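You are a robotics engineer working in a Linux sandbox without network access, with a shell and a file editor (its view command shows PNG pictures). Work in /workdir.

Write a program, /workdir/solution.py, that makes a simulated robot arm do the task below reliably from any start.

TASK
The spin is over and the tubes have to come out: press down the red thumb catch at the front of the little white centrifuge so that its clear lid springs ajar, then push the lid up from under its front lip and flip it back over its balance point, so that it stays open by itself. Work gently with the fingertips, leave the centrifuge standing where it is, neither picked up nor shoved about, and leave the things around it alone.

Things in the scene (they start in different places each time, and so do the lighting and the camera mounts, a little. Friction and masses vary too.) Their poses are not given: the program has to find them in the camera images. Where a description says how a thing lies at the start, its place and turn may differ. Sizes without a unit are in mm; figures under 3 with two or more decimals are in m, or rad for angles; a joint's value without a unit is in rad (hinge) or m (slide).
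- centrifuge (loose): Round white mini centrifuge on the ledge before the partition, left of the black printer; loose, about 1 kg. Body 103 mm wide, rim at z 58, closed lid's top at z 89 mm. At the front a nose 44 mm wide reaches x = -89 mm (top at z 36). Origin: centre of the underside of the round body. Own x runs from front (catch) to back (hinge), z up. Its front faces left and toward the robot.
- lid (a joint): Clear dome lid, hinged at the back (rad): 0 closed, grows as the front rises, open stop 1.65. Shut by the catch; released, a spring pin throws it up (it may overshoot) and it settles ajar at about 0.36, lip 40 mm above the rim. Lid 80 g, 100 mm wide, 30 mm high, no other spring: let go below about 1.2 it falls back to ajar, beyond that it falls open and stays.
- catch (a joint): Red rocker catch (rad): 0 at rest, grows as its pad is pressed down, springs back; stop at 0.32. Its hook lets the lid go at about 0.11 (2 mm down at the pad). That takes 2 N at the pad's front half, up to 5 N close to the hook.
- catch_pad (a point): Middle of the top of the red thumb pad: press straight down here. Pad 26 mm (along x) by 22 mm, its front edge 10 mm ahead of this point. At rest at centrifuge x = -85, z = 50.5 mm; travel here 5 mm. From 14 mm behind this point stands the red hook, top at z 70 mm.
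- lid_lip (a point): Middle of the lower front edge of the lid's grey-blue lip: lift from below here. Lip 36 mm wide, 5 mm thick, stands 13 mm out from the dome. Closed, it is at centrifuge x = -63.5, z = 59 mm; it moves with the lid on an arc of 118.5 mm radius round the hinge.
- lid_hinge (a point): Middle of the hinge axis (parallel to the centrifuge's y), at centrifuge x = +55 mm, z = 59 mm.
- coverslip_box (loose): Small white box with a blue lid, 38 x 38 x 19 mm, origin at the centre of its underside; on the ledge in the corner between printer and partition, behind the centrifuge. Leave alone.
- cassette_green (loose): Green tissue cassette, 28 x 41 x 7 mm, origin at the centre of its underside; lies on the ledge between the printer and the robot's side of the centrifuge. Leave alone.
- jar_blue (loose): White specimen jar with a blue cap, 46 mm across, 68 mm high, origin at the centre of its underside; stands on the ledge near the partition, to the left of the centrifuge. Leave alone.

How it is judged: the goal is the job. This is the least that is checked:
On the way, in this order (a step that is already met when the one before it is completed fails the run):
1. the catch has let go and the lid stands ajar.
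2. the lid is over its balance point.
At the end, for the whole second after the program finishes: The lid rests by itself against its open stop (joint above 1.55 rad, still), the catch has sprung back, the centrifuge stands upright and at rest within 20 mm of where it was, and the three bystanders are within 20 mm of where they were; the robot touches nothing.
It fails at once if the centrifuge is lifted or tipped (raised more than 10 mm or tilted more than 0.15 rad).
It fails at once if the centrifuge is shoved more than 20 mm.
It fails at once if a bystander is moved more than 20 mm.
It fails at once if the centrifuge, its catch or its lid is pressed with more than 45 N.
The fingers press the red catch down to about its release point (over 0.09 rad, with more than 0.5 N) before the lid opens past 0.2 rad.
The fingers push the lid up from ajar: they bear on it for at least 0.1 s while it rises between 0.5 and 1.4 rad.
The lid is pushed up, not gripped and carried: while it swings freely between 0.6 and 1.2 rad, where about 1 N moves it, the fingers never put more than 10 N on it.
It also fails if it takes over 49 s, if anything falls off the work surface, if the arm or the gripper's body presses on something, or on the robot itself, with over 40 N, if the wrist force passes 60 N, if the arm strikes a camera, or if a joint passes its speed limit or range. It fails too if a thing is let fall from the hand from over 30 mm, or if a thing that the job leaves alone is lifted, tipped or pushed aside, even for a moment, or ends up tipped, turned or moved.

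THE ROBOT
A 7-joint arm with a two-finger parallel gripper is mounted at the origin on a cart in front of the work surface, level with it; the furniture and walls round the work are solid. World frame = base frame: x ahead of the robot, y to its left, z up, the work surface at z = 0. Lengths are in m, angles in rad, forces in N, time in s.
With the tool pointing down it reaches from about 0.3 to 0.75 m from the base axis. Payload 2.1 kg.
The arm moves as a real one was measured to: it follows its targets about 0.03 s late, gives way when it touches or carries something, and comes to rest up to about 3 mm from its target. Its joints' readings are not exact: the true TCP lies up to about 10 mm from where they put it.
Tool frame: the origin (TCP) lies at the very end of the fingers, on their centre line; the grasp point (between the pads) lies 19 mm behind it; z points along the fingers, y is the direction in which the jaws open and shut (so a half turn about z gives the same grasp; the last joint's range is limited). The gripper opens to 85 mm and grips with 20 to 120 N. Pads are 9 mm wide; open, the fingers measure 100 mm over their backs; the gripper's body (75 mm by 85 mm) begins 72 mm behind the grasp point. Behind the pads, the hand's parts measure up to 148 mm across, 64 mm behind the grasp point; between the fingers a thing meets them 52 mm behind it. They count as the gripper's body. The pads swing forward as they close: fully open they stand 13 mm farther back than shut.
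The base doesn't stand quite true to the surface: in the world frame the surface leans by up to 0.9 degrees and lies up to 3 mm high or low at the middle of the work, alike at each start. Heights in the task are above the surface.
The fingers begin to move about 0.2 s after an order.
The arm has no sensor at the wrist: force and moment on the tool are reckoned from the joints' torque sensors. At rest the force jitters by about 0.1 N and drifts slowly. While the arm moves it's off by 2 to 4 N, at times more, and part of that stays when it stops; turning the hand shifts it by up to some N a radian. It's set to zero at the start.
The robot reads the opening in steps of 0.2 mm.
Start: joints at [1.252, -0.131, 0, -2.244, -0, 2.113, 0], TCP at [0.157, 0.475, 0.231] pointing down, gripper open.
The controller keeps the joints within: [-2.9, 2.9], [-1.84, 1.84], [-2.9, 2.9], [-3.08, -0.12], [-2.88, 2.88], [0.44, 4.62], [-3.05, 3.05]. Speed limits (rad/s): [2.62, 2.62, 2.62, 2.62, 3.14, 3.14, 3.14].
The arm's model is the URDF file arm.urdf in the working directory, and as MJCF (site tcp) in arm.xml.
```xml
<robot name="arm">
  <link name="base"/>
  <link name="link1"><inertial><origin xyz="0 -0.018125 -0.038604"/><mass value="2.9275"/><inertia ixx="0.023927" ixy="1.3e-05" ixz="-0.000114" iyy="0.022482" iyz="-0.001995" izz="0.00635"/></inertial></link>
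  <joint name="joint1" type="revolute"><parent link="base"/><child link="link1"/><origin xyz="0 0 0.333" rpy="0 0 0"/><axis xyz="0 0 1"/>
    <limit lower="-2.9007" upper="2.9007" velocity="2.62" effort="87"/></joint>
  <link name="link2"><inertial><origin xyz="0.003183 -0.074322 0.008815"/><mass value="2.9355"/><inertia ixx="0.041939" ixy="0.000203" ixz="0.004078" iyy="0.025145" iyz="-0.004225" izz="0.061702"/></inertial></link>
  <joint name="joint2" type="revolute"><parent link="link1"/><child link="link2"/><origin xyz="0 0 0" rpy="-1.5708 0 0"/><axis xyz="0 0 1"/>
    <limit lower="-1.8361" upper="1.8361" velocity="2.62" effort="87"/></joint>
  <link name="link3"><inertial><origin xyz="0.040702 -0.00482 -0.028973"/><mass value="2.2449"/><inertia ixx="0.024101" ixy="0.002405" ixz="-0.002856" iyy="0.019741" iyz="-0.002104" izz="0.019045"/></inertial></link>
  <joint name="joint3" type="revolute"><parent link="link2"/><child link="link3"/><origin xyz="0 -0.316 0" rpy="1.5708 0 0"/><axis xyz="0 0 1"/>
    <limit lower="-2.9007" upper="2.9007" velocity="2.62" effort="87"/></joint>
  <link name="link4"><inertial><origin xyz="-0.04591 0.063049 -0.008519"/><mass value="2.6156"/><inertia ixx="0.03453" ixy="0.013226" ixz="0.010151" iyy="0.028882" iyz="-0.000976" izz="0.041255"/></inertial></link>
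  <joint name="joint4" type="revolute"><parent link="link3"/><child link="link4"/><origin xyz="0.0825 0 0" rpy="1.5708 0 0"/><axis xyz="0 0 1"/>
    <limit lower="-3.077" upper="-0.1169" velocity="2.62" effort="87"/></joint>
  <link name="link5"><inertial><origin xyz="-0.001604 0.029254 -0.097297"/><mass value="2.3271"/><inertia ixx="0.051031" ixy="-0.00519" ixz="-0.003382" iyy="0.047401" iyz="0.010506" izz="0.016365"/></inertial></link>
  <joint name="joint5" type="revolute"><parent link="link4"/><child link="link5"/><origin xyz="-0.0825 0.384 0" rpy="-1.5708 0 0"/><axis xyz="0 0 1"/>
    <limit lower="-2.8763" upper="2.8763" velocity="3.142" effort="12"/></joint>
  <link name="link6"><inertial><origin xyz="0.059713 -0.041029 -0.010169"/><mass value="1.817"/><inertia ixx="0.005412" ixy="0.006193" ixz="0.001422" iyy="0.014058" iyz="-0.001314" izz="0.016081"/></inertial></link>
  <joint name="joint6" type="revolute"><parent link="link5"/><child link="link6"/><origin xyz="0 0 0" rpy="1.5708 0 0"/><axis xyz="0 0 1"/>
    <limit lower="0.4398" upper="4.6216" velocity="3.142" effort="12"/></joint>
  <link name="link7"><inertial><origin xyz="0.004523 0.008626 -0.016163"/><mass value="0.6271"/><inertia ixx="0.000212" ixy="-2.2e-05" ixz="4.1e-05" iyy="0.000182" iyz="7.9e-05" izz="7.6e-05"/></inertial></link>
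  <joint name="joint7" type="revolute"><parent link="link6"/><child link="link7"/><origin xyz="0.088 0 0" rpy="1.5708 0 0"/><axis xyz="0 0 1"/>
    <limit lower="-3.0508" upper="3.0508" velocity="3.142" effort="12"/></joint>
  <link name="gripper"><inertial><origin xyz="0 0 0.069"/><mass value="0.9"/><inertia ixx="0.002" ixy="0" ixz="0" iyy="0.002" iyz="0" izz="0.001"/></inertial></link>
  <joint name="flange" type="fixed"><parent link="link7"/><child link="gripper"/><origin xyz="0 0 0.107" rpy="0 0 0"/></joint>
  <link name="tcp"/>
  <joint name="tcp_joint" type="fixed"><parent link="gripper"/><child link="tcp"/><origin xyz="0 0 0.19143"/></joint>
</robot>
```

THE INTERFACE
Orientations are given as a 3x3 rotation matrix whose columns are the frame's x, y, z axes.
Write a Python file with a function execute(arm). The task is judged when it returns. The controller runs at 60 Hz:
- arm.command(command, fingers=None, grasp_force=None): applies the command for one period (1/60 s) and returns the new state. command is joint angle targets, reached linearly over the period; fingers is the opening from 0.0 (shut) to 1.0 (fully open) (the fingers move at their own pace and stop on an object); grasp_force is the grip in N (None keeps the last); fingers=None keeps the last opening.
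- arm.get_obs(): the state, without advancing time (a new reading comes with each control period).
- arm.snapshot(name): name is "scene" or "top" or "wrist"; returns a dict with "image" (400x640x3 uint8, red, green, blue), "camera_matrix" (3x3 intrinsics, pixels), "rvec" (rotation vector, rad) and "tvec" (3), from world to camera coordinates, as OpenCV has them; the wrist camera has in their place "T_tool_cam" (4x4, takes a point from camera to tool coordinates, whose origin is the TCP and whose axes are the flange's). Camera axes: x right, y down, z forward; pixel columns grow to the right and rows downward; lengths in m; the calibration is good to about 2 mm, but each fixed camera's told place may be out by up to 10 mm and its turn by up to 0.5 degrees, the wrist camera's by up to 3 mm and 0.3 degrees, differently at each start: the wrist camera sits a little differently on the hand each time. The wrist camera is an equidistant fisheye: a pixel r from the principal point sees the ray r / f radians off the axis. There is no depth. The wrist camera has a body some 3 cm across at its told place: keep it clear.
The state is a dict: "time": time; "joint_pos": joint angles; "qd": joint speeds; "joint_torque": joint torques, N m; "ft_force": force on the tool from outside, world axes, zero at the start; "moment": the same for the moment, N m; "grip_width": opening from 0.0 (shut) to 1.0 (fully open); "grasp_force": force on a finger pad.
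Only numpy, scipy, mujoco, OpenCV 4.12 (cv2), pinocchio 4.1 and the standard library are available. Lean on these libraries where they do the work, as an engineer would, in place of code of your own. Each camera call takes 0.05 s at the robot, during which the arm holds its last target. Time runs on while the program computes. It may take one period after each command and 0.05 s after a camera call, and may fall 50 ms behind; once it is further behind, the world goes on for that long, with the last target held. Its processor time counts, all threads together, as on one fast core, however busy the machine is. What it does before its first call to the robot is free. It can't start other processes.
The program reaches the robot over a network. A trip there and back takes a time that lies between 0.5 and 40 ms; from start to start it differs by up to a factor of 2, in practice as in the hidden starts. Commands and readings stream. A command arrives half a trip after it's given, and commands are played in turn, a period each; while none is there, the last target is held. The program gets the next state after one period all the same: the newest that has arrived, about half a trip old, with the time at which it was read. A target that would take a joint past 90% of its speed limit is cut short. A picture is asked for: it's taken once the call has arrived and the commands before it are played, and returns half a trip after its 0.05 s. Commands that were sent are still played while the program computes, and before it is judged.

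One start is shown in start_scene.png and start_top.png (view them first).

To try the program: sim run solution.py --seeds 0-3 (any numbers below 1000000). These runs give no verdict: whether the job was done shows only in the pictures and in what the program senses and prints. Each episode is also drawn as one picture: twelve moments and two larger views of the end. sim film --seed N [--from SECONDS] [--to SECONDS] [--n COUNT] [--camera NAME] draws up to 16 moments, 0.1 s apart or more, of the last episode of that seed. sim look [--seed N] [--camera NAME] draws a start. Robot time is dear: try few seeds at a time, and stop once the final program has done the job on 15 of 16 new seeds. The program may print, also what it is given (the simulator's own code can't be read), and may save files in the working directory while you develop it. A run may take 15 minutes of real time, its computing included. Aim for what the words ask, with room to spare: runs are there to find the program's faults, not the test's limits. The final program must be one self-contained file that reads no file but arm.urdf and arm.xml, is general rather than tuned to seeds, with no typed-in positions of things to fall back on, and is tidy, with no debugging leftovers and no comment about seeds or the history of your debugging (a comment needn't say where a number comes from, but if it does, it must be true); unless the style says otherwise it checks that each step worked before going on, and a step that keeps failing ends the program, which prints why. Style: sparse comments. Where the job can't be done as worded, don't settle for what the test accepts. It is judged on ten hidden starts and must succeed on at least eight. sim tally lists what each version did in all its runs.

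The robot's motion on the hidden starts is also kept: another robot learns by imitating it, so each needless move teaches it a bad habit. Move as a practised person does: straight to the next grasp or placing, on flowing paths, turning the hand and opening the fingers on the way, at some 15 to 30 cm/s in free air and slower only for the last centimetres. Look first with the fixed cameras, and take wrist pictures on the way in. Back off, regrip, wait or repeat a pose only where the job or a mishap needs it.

View /workdir/start_scene.png

View /workdir/start_top.png

```bash
cd /workdir; ls -la; cat arm.xml; sim --help; sim run --help; sim look --help; sim film --help; nproc
```

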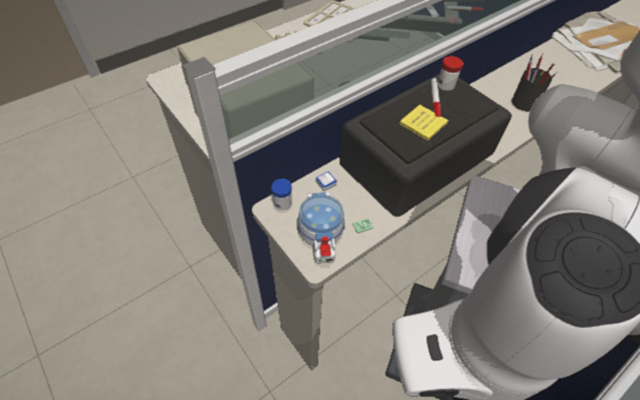

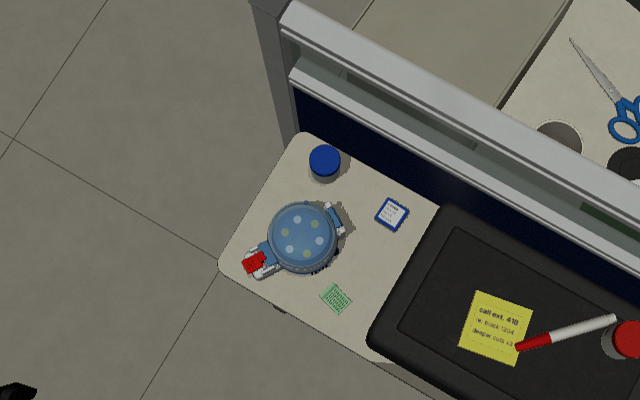

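```text
total 756
drwxr-xr-x  3 agent agent   4096 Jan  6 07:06 .
drwxr-xr-x 23 root  root    4096 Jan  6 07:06 ..
-rw-r--r--  1 agent agent   3549 Jan  1  1970 arm.urdf
-rw-r--r--  1 agent agent   2516 Jan  1  1970 arm.xml
drwxr-xr-x  2 agent agent   4096 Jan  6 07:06 pics
-rw-r--r--  1 agent agent 381506 Jan  1  1970 start_scene.png
-rw-r--r--  1 agent agent 366062 Jan  1  1970 start_top.png
<mujoco model="arm">
  <compiler angle="radian" eulerseq="XYZ"/>
  <worldbody>
    <body name="link1" pos="0 0 0.333" euler="0 0 0">
      <joint name="joint1" axis="0 0 1" range="-2.9007 2.9007" armature="0.152"/>
      <inertial pos="0 -0.018125 -0.038604" mass="2.9275" fullinertia="0.023927 0.022482 0.00635 1.3e-05 -0.000114 -0.001995"/>
      <body name="link2" pos="0 0 0" euler="-1.5708 0 0">
        <joint name="joint2" axis="0 0 1" range="-1.8361 1.8361" armature="0.056"/>
        <inertial pos="0.003183 -0.074322 0.008815" mass="2.9355" fullinertia="0.041939 0.025145 0.061702 0.000203 0.004078 -0.004225"/>
        <body name="link3" pos="0 -0.316 0" euler="1.5708 0 0">
          <joint name="joint3" axis="0 0 1" range="-2.9007 2.9007" armature="0.11"/>
          <inertial pos="0.040702 -0.00482 -0.028973" mass="2.2449" fullinertia="0.024101 0.019741 0.019045 0.002405 -0.002856 -0.002104"/>
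          <body name="link4" pos="0.0825 0 0" euler="1.5708 0 0">
            <joint name="joint4" axis="0 0 1" range="-3.077 -0.1169" armature="0.195"/>
            <inertial pos="-0.04591 0.063049 -0.008519" mass="2.6156" fullinertia="0.03453 0.028882 0.041255 0.013226 0.010151 -0.000976"/>
            <body name="link5" pos="-0.0825 0.384 0" euler="-1.5708 0 0">
              <joint name="joint5" axis="0 0 1" range="-2.8763 2.8763" armature="0.11"/>
              <inertial pos="-0.001604 0.029254 -0.097297" mass="2.3271" fullinertia="0.051031 0.047401 0.016365 -0.00519 -0.003382 0.010506"/>
              <body name="link6" pos="0 0 0" euler="1.5708 0 0">
                <joint name="joint6" axis="0 0 1" range="0.4398 4.6216" armature="0.115"/>
                <inertial pos="0.059713 -0.041029 -0.010169" mass="1.817" fullinertia="0.005412 0.014058 0.016081 0.006193 0.001422 -0.001314"/>
                <body name="link7" pos="0.088 0 0" euler="1.5708 0 0">
                  <joint name="joint7" axis="0 0 1" range="-3.0508 3.0508" armature="0.0372"/>
                  <inertial pos="0.004523 0.008626 -0.016163" mass="0.6271" fullinertia="0.000212 0.000182 7.6e-05 -2.2e-05 4.1e-05 7.9e-05"/>
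                  <body name="gripper" pos="0 0 0.107" euler="0 0 0">
                    <inertial pos="0 0 0.069" mass="0.9" diaginertia="0.002 0.002 0.001"/>
                    <site name="tcp" pos="0 0 0.19143"/>
                  </body>
                </body>
              </body>
            </body>
          </body>
        </body>
      </body>
    </body>
  </worldbody>
</mujoco>usage: sim [-h] {run,look,film,tally} ...

positional arguments:
  {run,look,film,tally}

options:
  -h, --help            show this help message and exit
usage: sim run [-h] [--seeds SEEDS] [--film] program

positional arguments:
  program

options:
  -h, --help     show this help message and exit
  --seeds SEEDS
  --film
usage: sim look [-h] [--seed SEED] [--camera CAMERA]

options:
  -h, --help       show this help message and exit
  --seed SEED
  --camera CAMERA
usage: sim film [-h] [--seed SEED] [--from START] [--to STOP] [--n N]
                [--camera CAMERA]

options:
  -h, --help       show this help message and exit
  --seed SEED
  --from START
  --to STOP
  --n N
  --camera CAMERA
4
```

```bash
cd /workdir; for s in 1 2 3; do sim look --seed $s --camera top; done; sim look --seed 1 --camera wrist; sim look --seed 1; ls pics
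cat > probe.py <<'E'
import numpy as np, pickle, time, cv2
def execute(arm):
    o=arm.get_obs(); print(o)
    d={n:arm.snapshot(n) for n in ("top","scene","wrist")}
    for n in d: print(n,{k:v for k,v in d[n].items() if k!='image'})
    d['obs']=o
    pickle.dump(d,open('data/start_%d.pkl'%(time.time()*1000%1e9),'wb'))
E
mkdir -p data; sim run probe.py --seeds 0-1
```

```text
picture: /workdir/pics/look_1.png
picture: /workdir/pics/look_2.png
picture: /workdir/pics/look_3.png
picture: /workdir/pics/look_4.png
picture: /workdir/pics/look_5.png
look_1.png
look_2.png
look_3.png
look_4.png
look_5.png
seed 0: ran (1.47 s)
  peaks (forces smoothed over 0.04 s; joint_speed as a share of its limit): {'wrist_N': 0.03, 'joint_speed': 0.0}
  printed:
    {'time': 0.0, 'joint_pos': array([ 1.25174046e+00, -1.32049316e-01, -8.98598053e-06, -2.24631354e+00,
           -7.31214620e-05,  2.11308663e+00,  3.99497436e-06]), 'qd': array([-0.0010972 , -0.00042913, -0.00107525, -0.0001716 ,  0.00026945,
            0.00202833,  0.0003472 ]), 'joint_torque': array([  0.37718858, -26.55730123,   0.27182355,  24.0339462 ,
             0.69414158,   2.61520109,   0.08292185]), 'ft_force': array([0., 0., 0.]), 'moment': array([-0.00313207, -0.00202594, -0.00471114]), 'grasp_force': 0.0, 'grip_width': 1.0008196721311475}
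    top {'camera_matrix': array([[916.07272127,   0.        , 321.5787828 ],
           [  0.        , 916.07272127, 212.79721218],
           [  0.        ,   0.        ,   1.        ]]), 'rvec': array([ 2.12674677, -2.12518425,  0.21526804]), 'tvec': array([0.12676458, 0.4717113 , 1.2902276 ])}
    scene {'camera_matrix': array([[425.91914414,   0.        , 315.83540627],
           [  0.        , 425.91914414, 195.40007276],
           [  0.        ,   0.        ,   1.        ]]), 'rvec': array([ 0.4528903 , -2.82210662,  0.97251674]), 'tvec': array([0.44049219, 0.06862056, 0.9311721 ])}
    wrist {'camera_matrix': array([[309.70691629,   0.        , 315.25528936],
           [  0.        , 309.70691629, 202.55557037],
           [  0.        ,   0.        ,   1.        ]]), 'T_tool_cam': array([[-2.52477593e-04,  9.60325966e-01,  2.78879859e-01,
            -7.99664711e-02],
           [-9.99999961e-01, -2.74605278e-04,  4.02789748e-05,
            -2.25898990e-02],
           [ 1.15262827e-04, -2.78879838e-01,  9.60325998e-01,
            -1.72847030e-01],
           [ 0.00000000e+00,  0.00000000e+00,  0.00000000e+00,
             1.00000000e+00]])}
seed 1: ran (1.47 s)
  peaks (forces smoothed over 0.04 s; joint_speed as a share of its limit): {'wrist_N': 0.03, 'joint_speed': 0.0}
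  printed:
    {'time': 0.0, 'joint_pos': array([ 1.25174291e+00, -1.32047066e-01, -1.24106394e-05, -2.24631599e+00,
           -7.24277636e-05,  2.11309313e+00, -8.58849238e-07]), 'qd': array([-9.39315592e-04, -2.81695049e-05,  9.84600950e-04,  7.62412428e-04,
            4.04971065e-04,  1.20881012e-03,  6.56520260e-04]), 'joint_torque': array([  0.3779541 , -26.55160499,   0.27456194,  24.04072693,
             0.69921572,   2.61738884,   0.08283267]), 'ft_force': array([0., 0., 0.]), 'moment': array([ 0.004649  , -0.01063669,  0.00314697]), 'grasp_force': 0.0, 'grip_width': 1.0008196721311475}
    top {'camera_matrix': array([[916.07272127,   0.        , 321.5787828 ],
           [  0.        , 916.07272127, 212.79721218],
           [  0.        ,   0.        ,   1.        ]]), 'rvec': array([ 2.11985017, -2.1587063 ,  0.1911377 ]), 'tvec': array([0.12307673, 0.43184973, 1.29472377])}
    scene {'camera_matrix': array([[425.91914414,   0.        , 315.83540627],
           [  0.        , 425.91914414, 195.40007276],
           [  0.        ,   0.        ,   1.        ]]), 'rvec': array([ 0.55600414, -2.79412825,  0.95876888]), 'tvec': array([0.49313741, 0.08274077, 0.92075577])}
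    wrist {'camera_matrix': array([[309.70691629,   0.        , 315.25528936],
           [  0.        , 309.70691629, 202.55557037],
           [  0.        ,   0.        ,   1.        ]]), 'T_tool_cam': array([[-2.52477593e-04,  9.60325966e-01,  2.78879859e-01,
            -7.99659671e-02],
           [-9.99999961e-01, -2.74605278e-04,  4.02789748e-05,
            -2.25942367e-02],
           [ 1.15262827e-04, -2.78879838e-01,  9.60325998e-01,
            -1.72845190e-01],
           [ 0.00000000e+00,  0.00000000e+00,  0.00000000e+00,
             1.00000000e+00]])}
2 run
```

```bash
cd /workdir; ls data pics; python3 -c "
import cv2,numpy as np
I=[cv2.imread(f'pics/look_{i}.png') for i in range(1,6)]
print([i.shape for i in I])
I=[cv2.resize(i,(640,400)) for i in I]
cv2.imwrite('m.png',np.vstack([np.hstack(I[:2]),np.hstack(I[2:4]),np.hstack([I[4],I[4]*0])]))
a=cv2.imread('start_top.png')[130:330,200:420]; b=cv2.imread('start_scene.png')[170:270,270:380]
cv2.imwrite('z.png',np.hstack([cv2.resize(a,None,fx=4,fy=4,interpolation=cv2.INTER_CUBIC),cv2.resize(b,None,fx=8,fy=8,interpolation=cv2.INTER_CUBIC)]))
"
```

View /workdir/m.png

View /workdir/z.png

```text
data:
start_219202752.pkl
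start_219203737.pkl

pics:
look_1.png
look_2.png
look_3.png
look_4.png
look_5.png
[(400, 640, 3), (400, 640, 3), (400, 640, 3), (400, 640, 3), (400, 640, 3)]
```

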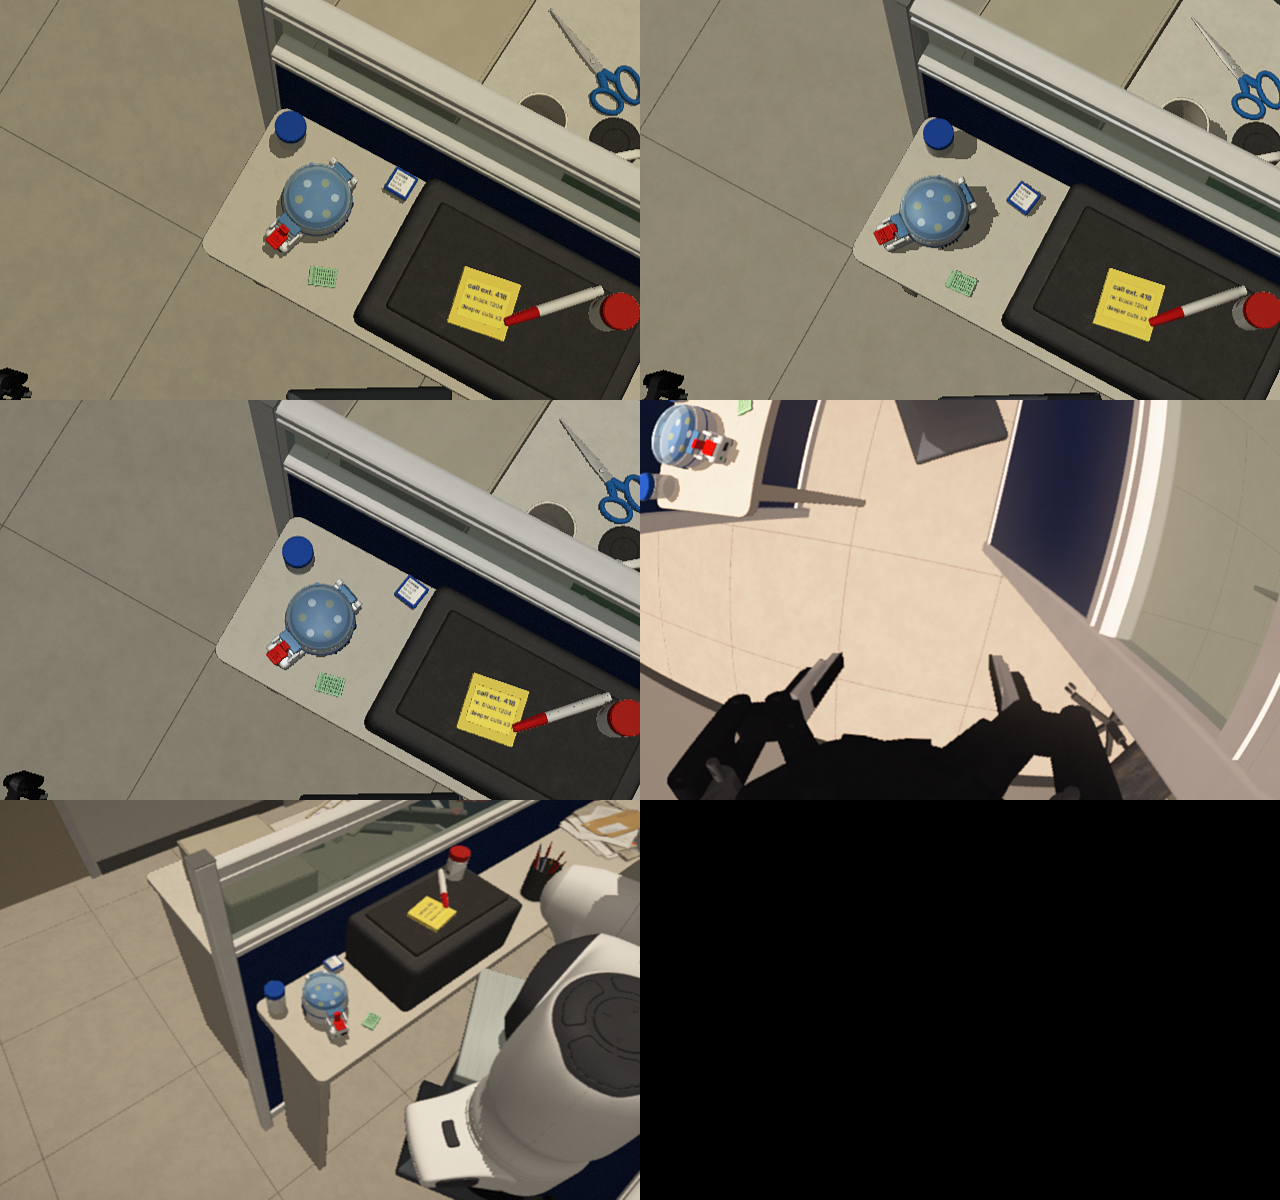

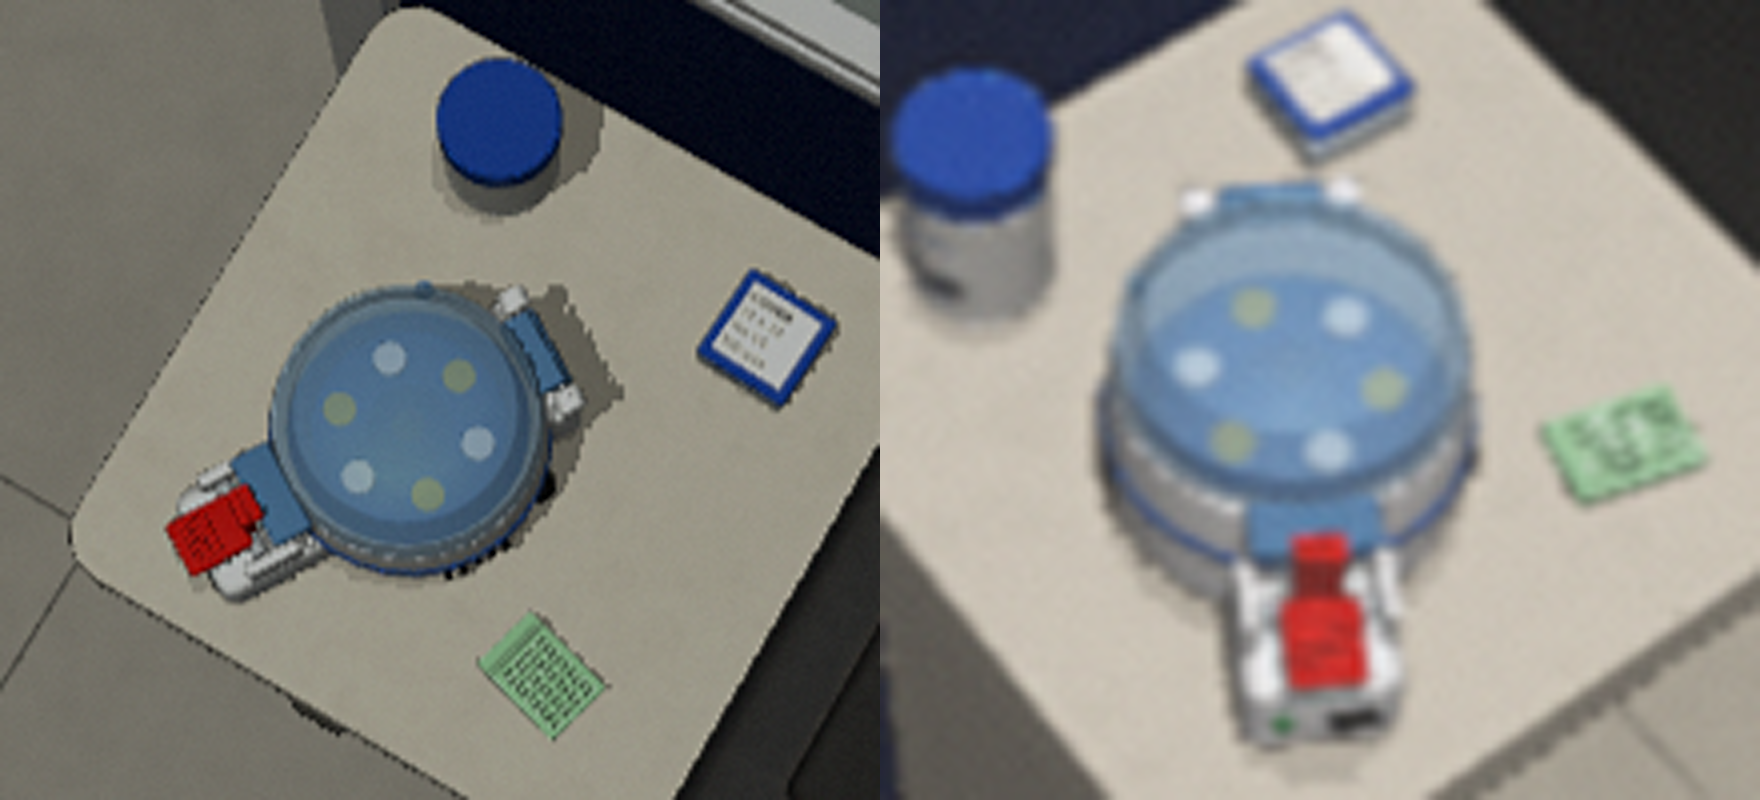

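```bash
cd /workdir; cat > lib.py <<'E'
import numpy as np,cv2,pickle,glob,mujoco
m=mujoco.MjModel.from_xml_path('arm.xml');d=mujoco.MjData(m)
def fk(q):
    d.qpos[:]=q;mujoco.mj_kinematics(m,d);T=np.eye(4);T[:3,:3]=d.site_xmat[0].reshape(3,3);T[:3,3]=d.site_xpos[0];return T
def ray(s,uv,q=None):
    K=s['camera_matrix'];x=(np.array(uv,float)-K[:2,2])/K[0,0]
    if 'rvec' in s:
        R=cv2.Rodrigues(s['rvec'])[0];v=R.T@np.r_[x,1];return -R.T@s['tvec'],v/np.linalg.norm(v)
    T=fk(q)@s['T_tool_cam'];r=np.linalg.norm(x);return T[:3,3],T[:3,:3]@np.r_[x/r*np.sin(r),np.cos(r)]
def hit(s,uv,z,q=None):
    o,v=ray(s,uv,q);return o+v*(z-o[2])/v[2]
def tri(rs):
    A=sum(np.eye(3)-np.outer(v,v) for o,v in rs);b=sum((np.eye(3)-np.outer(v,v))@o for o,v in rs);return np.linalg.solve(A,b)
E
python3 -c "
from lib import *
np.set_printoptions(precision=3,suppress=True)
D=pickle.load(open(sorted(glob.glob('data/*'))[1],'rb'));q=D['obs']['joint_pos']
t,s,w=D['top'],D['scene'],D['wrist']
print(fk(q));print(ray(t,(320,200)),ray(s,(320,200)),ray(w,(320,200),q))
print('pad',hit(t,(277,238),.05),'centre',hit(t,(317,198),.075),'jar',hit(t,(290,127),.068))
for p in [(203,245),(278,108),(425,180),(360,330)]:print('ledge',hit(t,p,0))
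print('printer',tri([ray(t,(356,318)),ray(s,(392,178))]),tri([ray(t,(440,182)),ray(s,(348,122))]))
print('partition top',tri([ray(t,(270,0)),ray(s,(215,62))]), 'rail',tri([ray(t,(272,55)),ray(s,(228,150))]))
for p in [(345,145),(460,235),(380,60),(500,100)]: print(ray(w,p,q), hit(w,p,-.72,q))
cv2.imwrite('m.png',cv2.resize(np.vstack([s['image'],w['image']])[...,::-1],None,fx=2,fy=2))
"
```

View /workdir/m.png

```text
[[ 0.314  0.95  -0.     0.157]
 [ 0.95  -0.314 -0.001  0.474]
 [-0.001  0.    -1.     0.231]
 [ 0.     0.     0.     1.   ]]
(array([0.218, 0.141, 1.355]), array([ 0.204, -0.009, -0.979])) (array([0.238, 0.631, 0.782]), array([ 0.199, -0.577, -0.793])) (array([0.11 , 0.405, 0.404]), array([ 0.07 ,  0.261, -0.963]))
pad [0.433 0.191 0.05 ] centre [0.487 0.134 0.075] jar [0.594 0.173 0.068]
ledge [0.431 0.304 0.   ]
ledge [0.644 0.194 0.   ]
ledge [ 0.531 -0.03   0.   ]
ledge [0.305 0.07  0.   ]
printer [0.295 0.084 0.159] [ 0.442 -0.028  0.18 ]
partition top [0.592 0.176 0.427] rail [0.6   0.184 0.247]
(array([0.11 , 0.405, 0.404]), array([-0.061,  0.12 , -0.991])) [ 0.041  0.541 -0.72 ]
(array([0.11 , 0.405, 0.404]), array([-0.319,  0.467, -0.825])) [-0.325  1.041 -0.72 ]
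(array([0.11 , 0.405, 0.404]), array([-0.247, -0.109, -0.963])) [-0.178  0.278 -0.72 ]
(array([0.11 , 0.405, 0.404]), array([-0.548,  0.098, -0.831])) [-0.631  0.538 -0.72 ]
```

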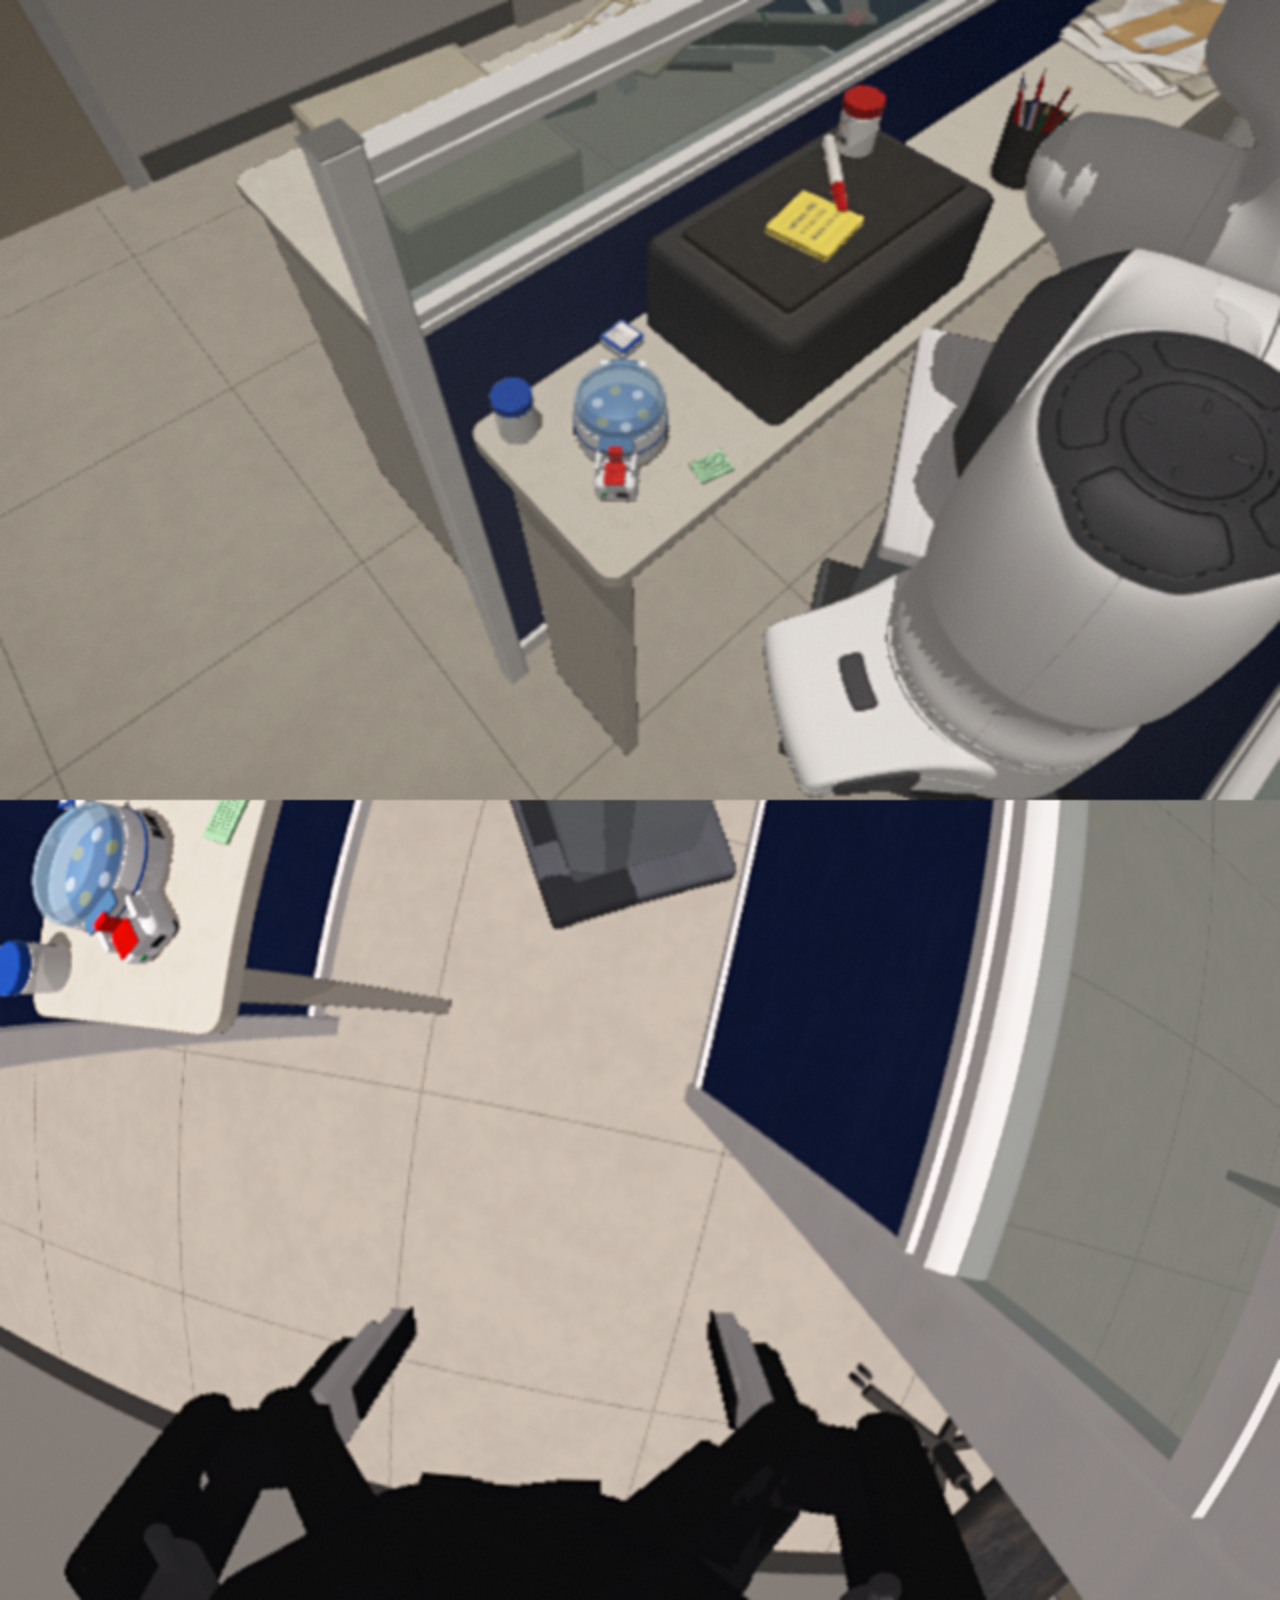

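```bash
cd /workdir; cat > probe.py <<'E'
import numpy as np, pickle, time, cv2, mujoco
from scipy.spatial.transform import Rotation as Rot, Slerp
m=mujoco.MjModel.from_xml_path('arm.xml');d=mujoco.MjData(m)
def fk(q):
    d.qpos[:]=q;mujoco.mj_kinematics(m,d);return d.site_xpos[0].copy(),d.site_xmat[0].reshape(3,3).copy()
def ik(q,p,R):
    q=q.copy();J=np.zeros((6,7))
    for i in range(3):
        p0,R0=fk(q);mujoco.mj_comPos(m,d);mujoco.mj_jacSite(m,d,J[:3],J[3:],0)
        e=np.r_[p-p0,cv2.Rodrigues(R@R0.T)[0].ravel()]
        q+=J.T@np.linalg.solve(J@J.T+1e-5*np.eye(6),e)
    return q
def hit(s,uv,z):
    K=s['camera_matrix'];R=cv2.Rodrigues(s['rvec'])[0];v=R.T@np.r_[(uv-K[:2,2])/K[0,0],1];o=-R.T@s['tvec'];return o+v*(z-o[2])/v[2]
def execute(arm):
    o=arm.get_obs();q=o['joint_pos'].copy()
    D={n:arm.snapshot(n) for n in ("top","scene","wrist")};D['obs']=o;D['views']=[];D['log']=[]
    t=D['top'];h=cv2.cvtColor(t['image'],cv2.COLOR_RGB2HSV)
    red=cv2.inRange(h,(0,150,60),(6,255,255))|cv2.inRange(h,(172,150,60),(180,255,255));red[:,400:]=0
    pad=hit(t,np.argwhere(red).mean(0)[::-1],.052)
    b=cv2.inRange(h,(95,50,60),(110,200,255));b=cv2.morphologyEx(cv2.morphologyEx(b,cv2.MORPH_CLOSE,np.ones((7,7))),cv2.MORPH_OPEN,cv2.getStructuringElement(2,(35,35)))
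    c=hit(t,np.argwhere(b).mean(0)[::-1],.07);yaw=np.arctan2(*(c-pad)[1::-1]);print(pad,c,yaw)
    C=Rot.from_euler('z',yaw).as_matrix()
    def ori(dep):
        a=np.radians(dep);z=np.array([np.cos(a),0,-np.sin(a)]);y=np.array([0,1.,0]);return C@np.c_[np.cross(y,z),y,z]
    def go(off,dep,T):
        nonlocal q
        p0,R0=fk(q);p1=pad+C@off;S=Slerp([0,1],Rot.from_matrix([R0,ori(dep)]));n=int(T*60)
        for i in range(1,n+1):
            u=i/n;s=u**3*(10-15*u+6*u*u);q=ik(q,p0+s*(p1-p0),S(s).as_matrix());o=arm.command(q,0.0,20);D['log'].append((q,o))
        for i in range(12):o=arm.command(q);D['log'].append((q,o))
        s=arm.snapshot('wrist');s['q']=arm.get_obs()['joint_pos'];D['views'].append(s);print(q.round(2),o['ft_force'].round(1))
    go([-.05,0,.07],50,2.5);go([-.02,0,.035],50,.7);go([-.03,.05,.035],50,.7);go([-.03,-.05,.035],50,.9);go([-.08,0,.0],30,1.2);go([-.03,0,.06],65,1.2)
    pickle.dump(D,open('data/probe.pkl','wb'))
E
sim run probe.py --seeds 1; python3 -c "
from lib import *
D=pickle.load(open('data/probe.pkl','rb'));V=[v['image'][...,::-1] for v in D['views']]
cv2.imwrite('m.png',np.vstack([np.hstack(V[i:i+2]) for i in (0,2,4)]))
cv2.imwrite('z.png',cv2.resize(V[1][:330,180:480],None,fx=4,fy=4,interpolation=cv2.INTER_CUBIC))
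"
```

View /workdir/m.png

View /workdir/z.png

```text
seed 1: ran (10.23 s)
  peaks (forces smoothed over 0.04 s; joint_speed as a share of its limit): {'wrist_N': 1.86, 'joint_speed': 0.35}
  printed:
    [0.39792995 0.17848869 0.052     ] [0.44450271 0.12267207 0.07      ] -0.8754355161280278
    [ 1.08 -0.03 -0.17 -2.54 -0.85  2.14 -0.76] [-0.6  7.7 -0.7]
    [ 1.03  0.05 -0.22 -2.56 -0.94  2.24 -0.71] [ 1.7  7.9 -0.5]
    [ 1.03  0.17 -0.21 -2.4  -0.88  2.23 -0.77] [-0.2  5.5 -0.6]
    [ 1.05 -0.07 -0.2  -2.7  -0.95  2.22 -0.66] [-1.   5.8  1.1]
    [ 1.22  0.4  -0.09 -2.34 -0.95  1.92 -0.4 ] [0.2 5.5 0.7]
    [ 0.97 -0.12 -0.27 -2.6  -0.7   2.36 -1.04] [0.1 5.8 1.1]
seed 1 drawn, picture: /workdir/pics/film_3_1.png
1 run
```

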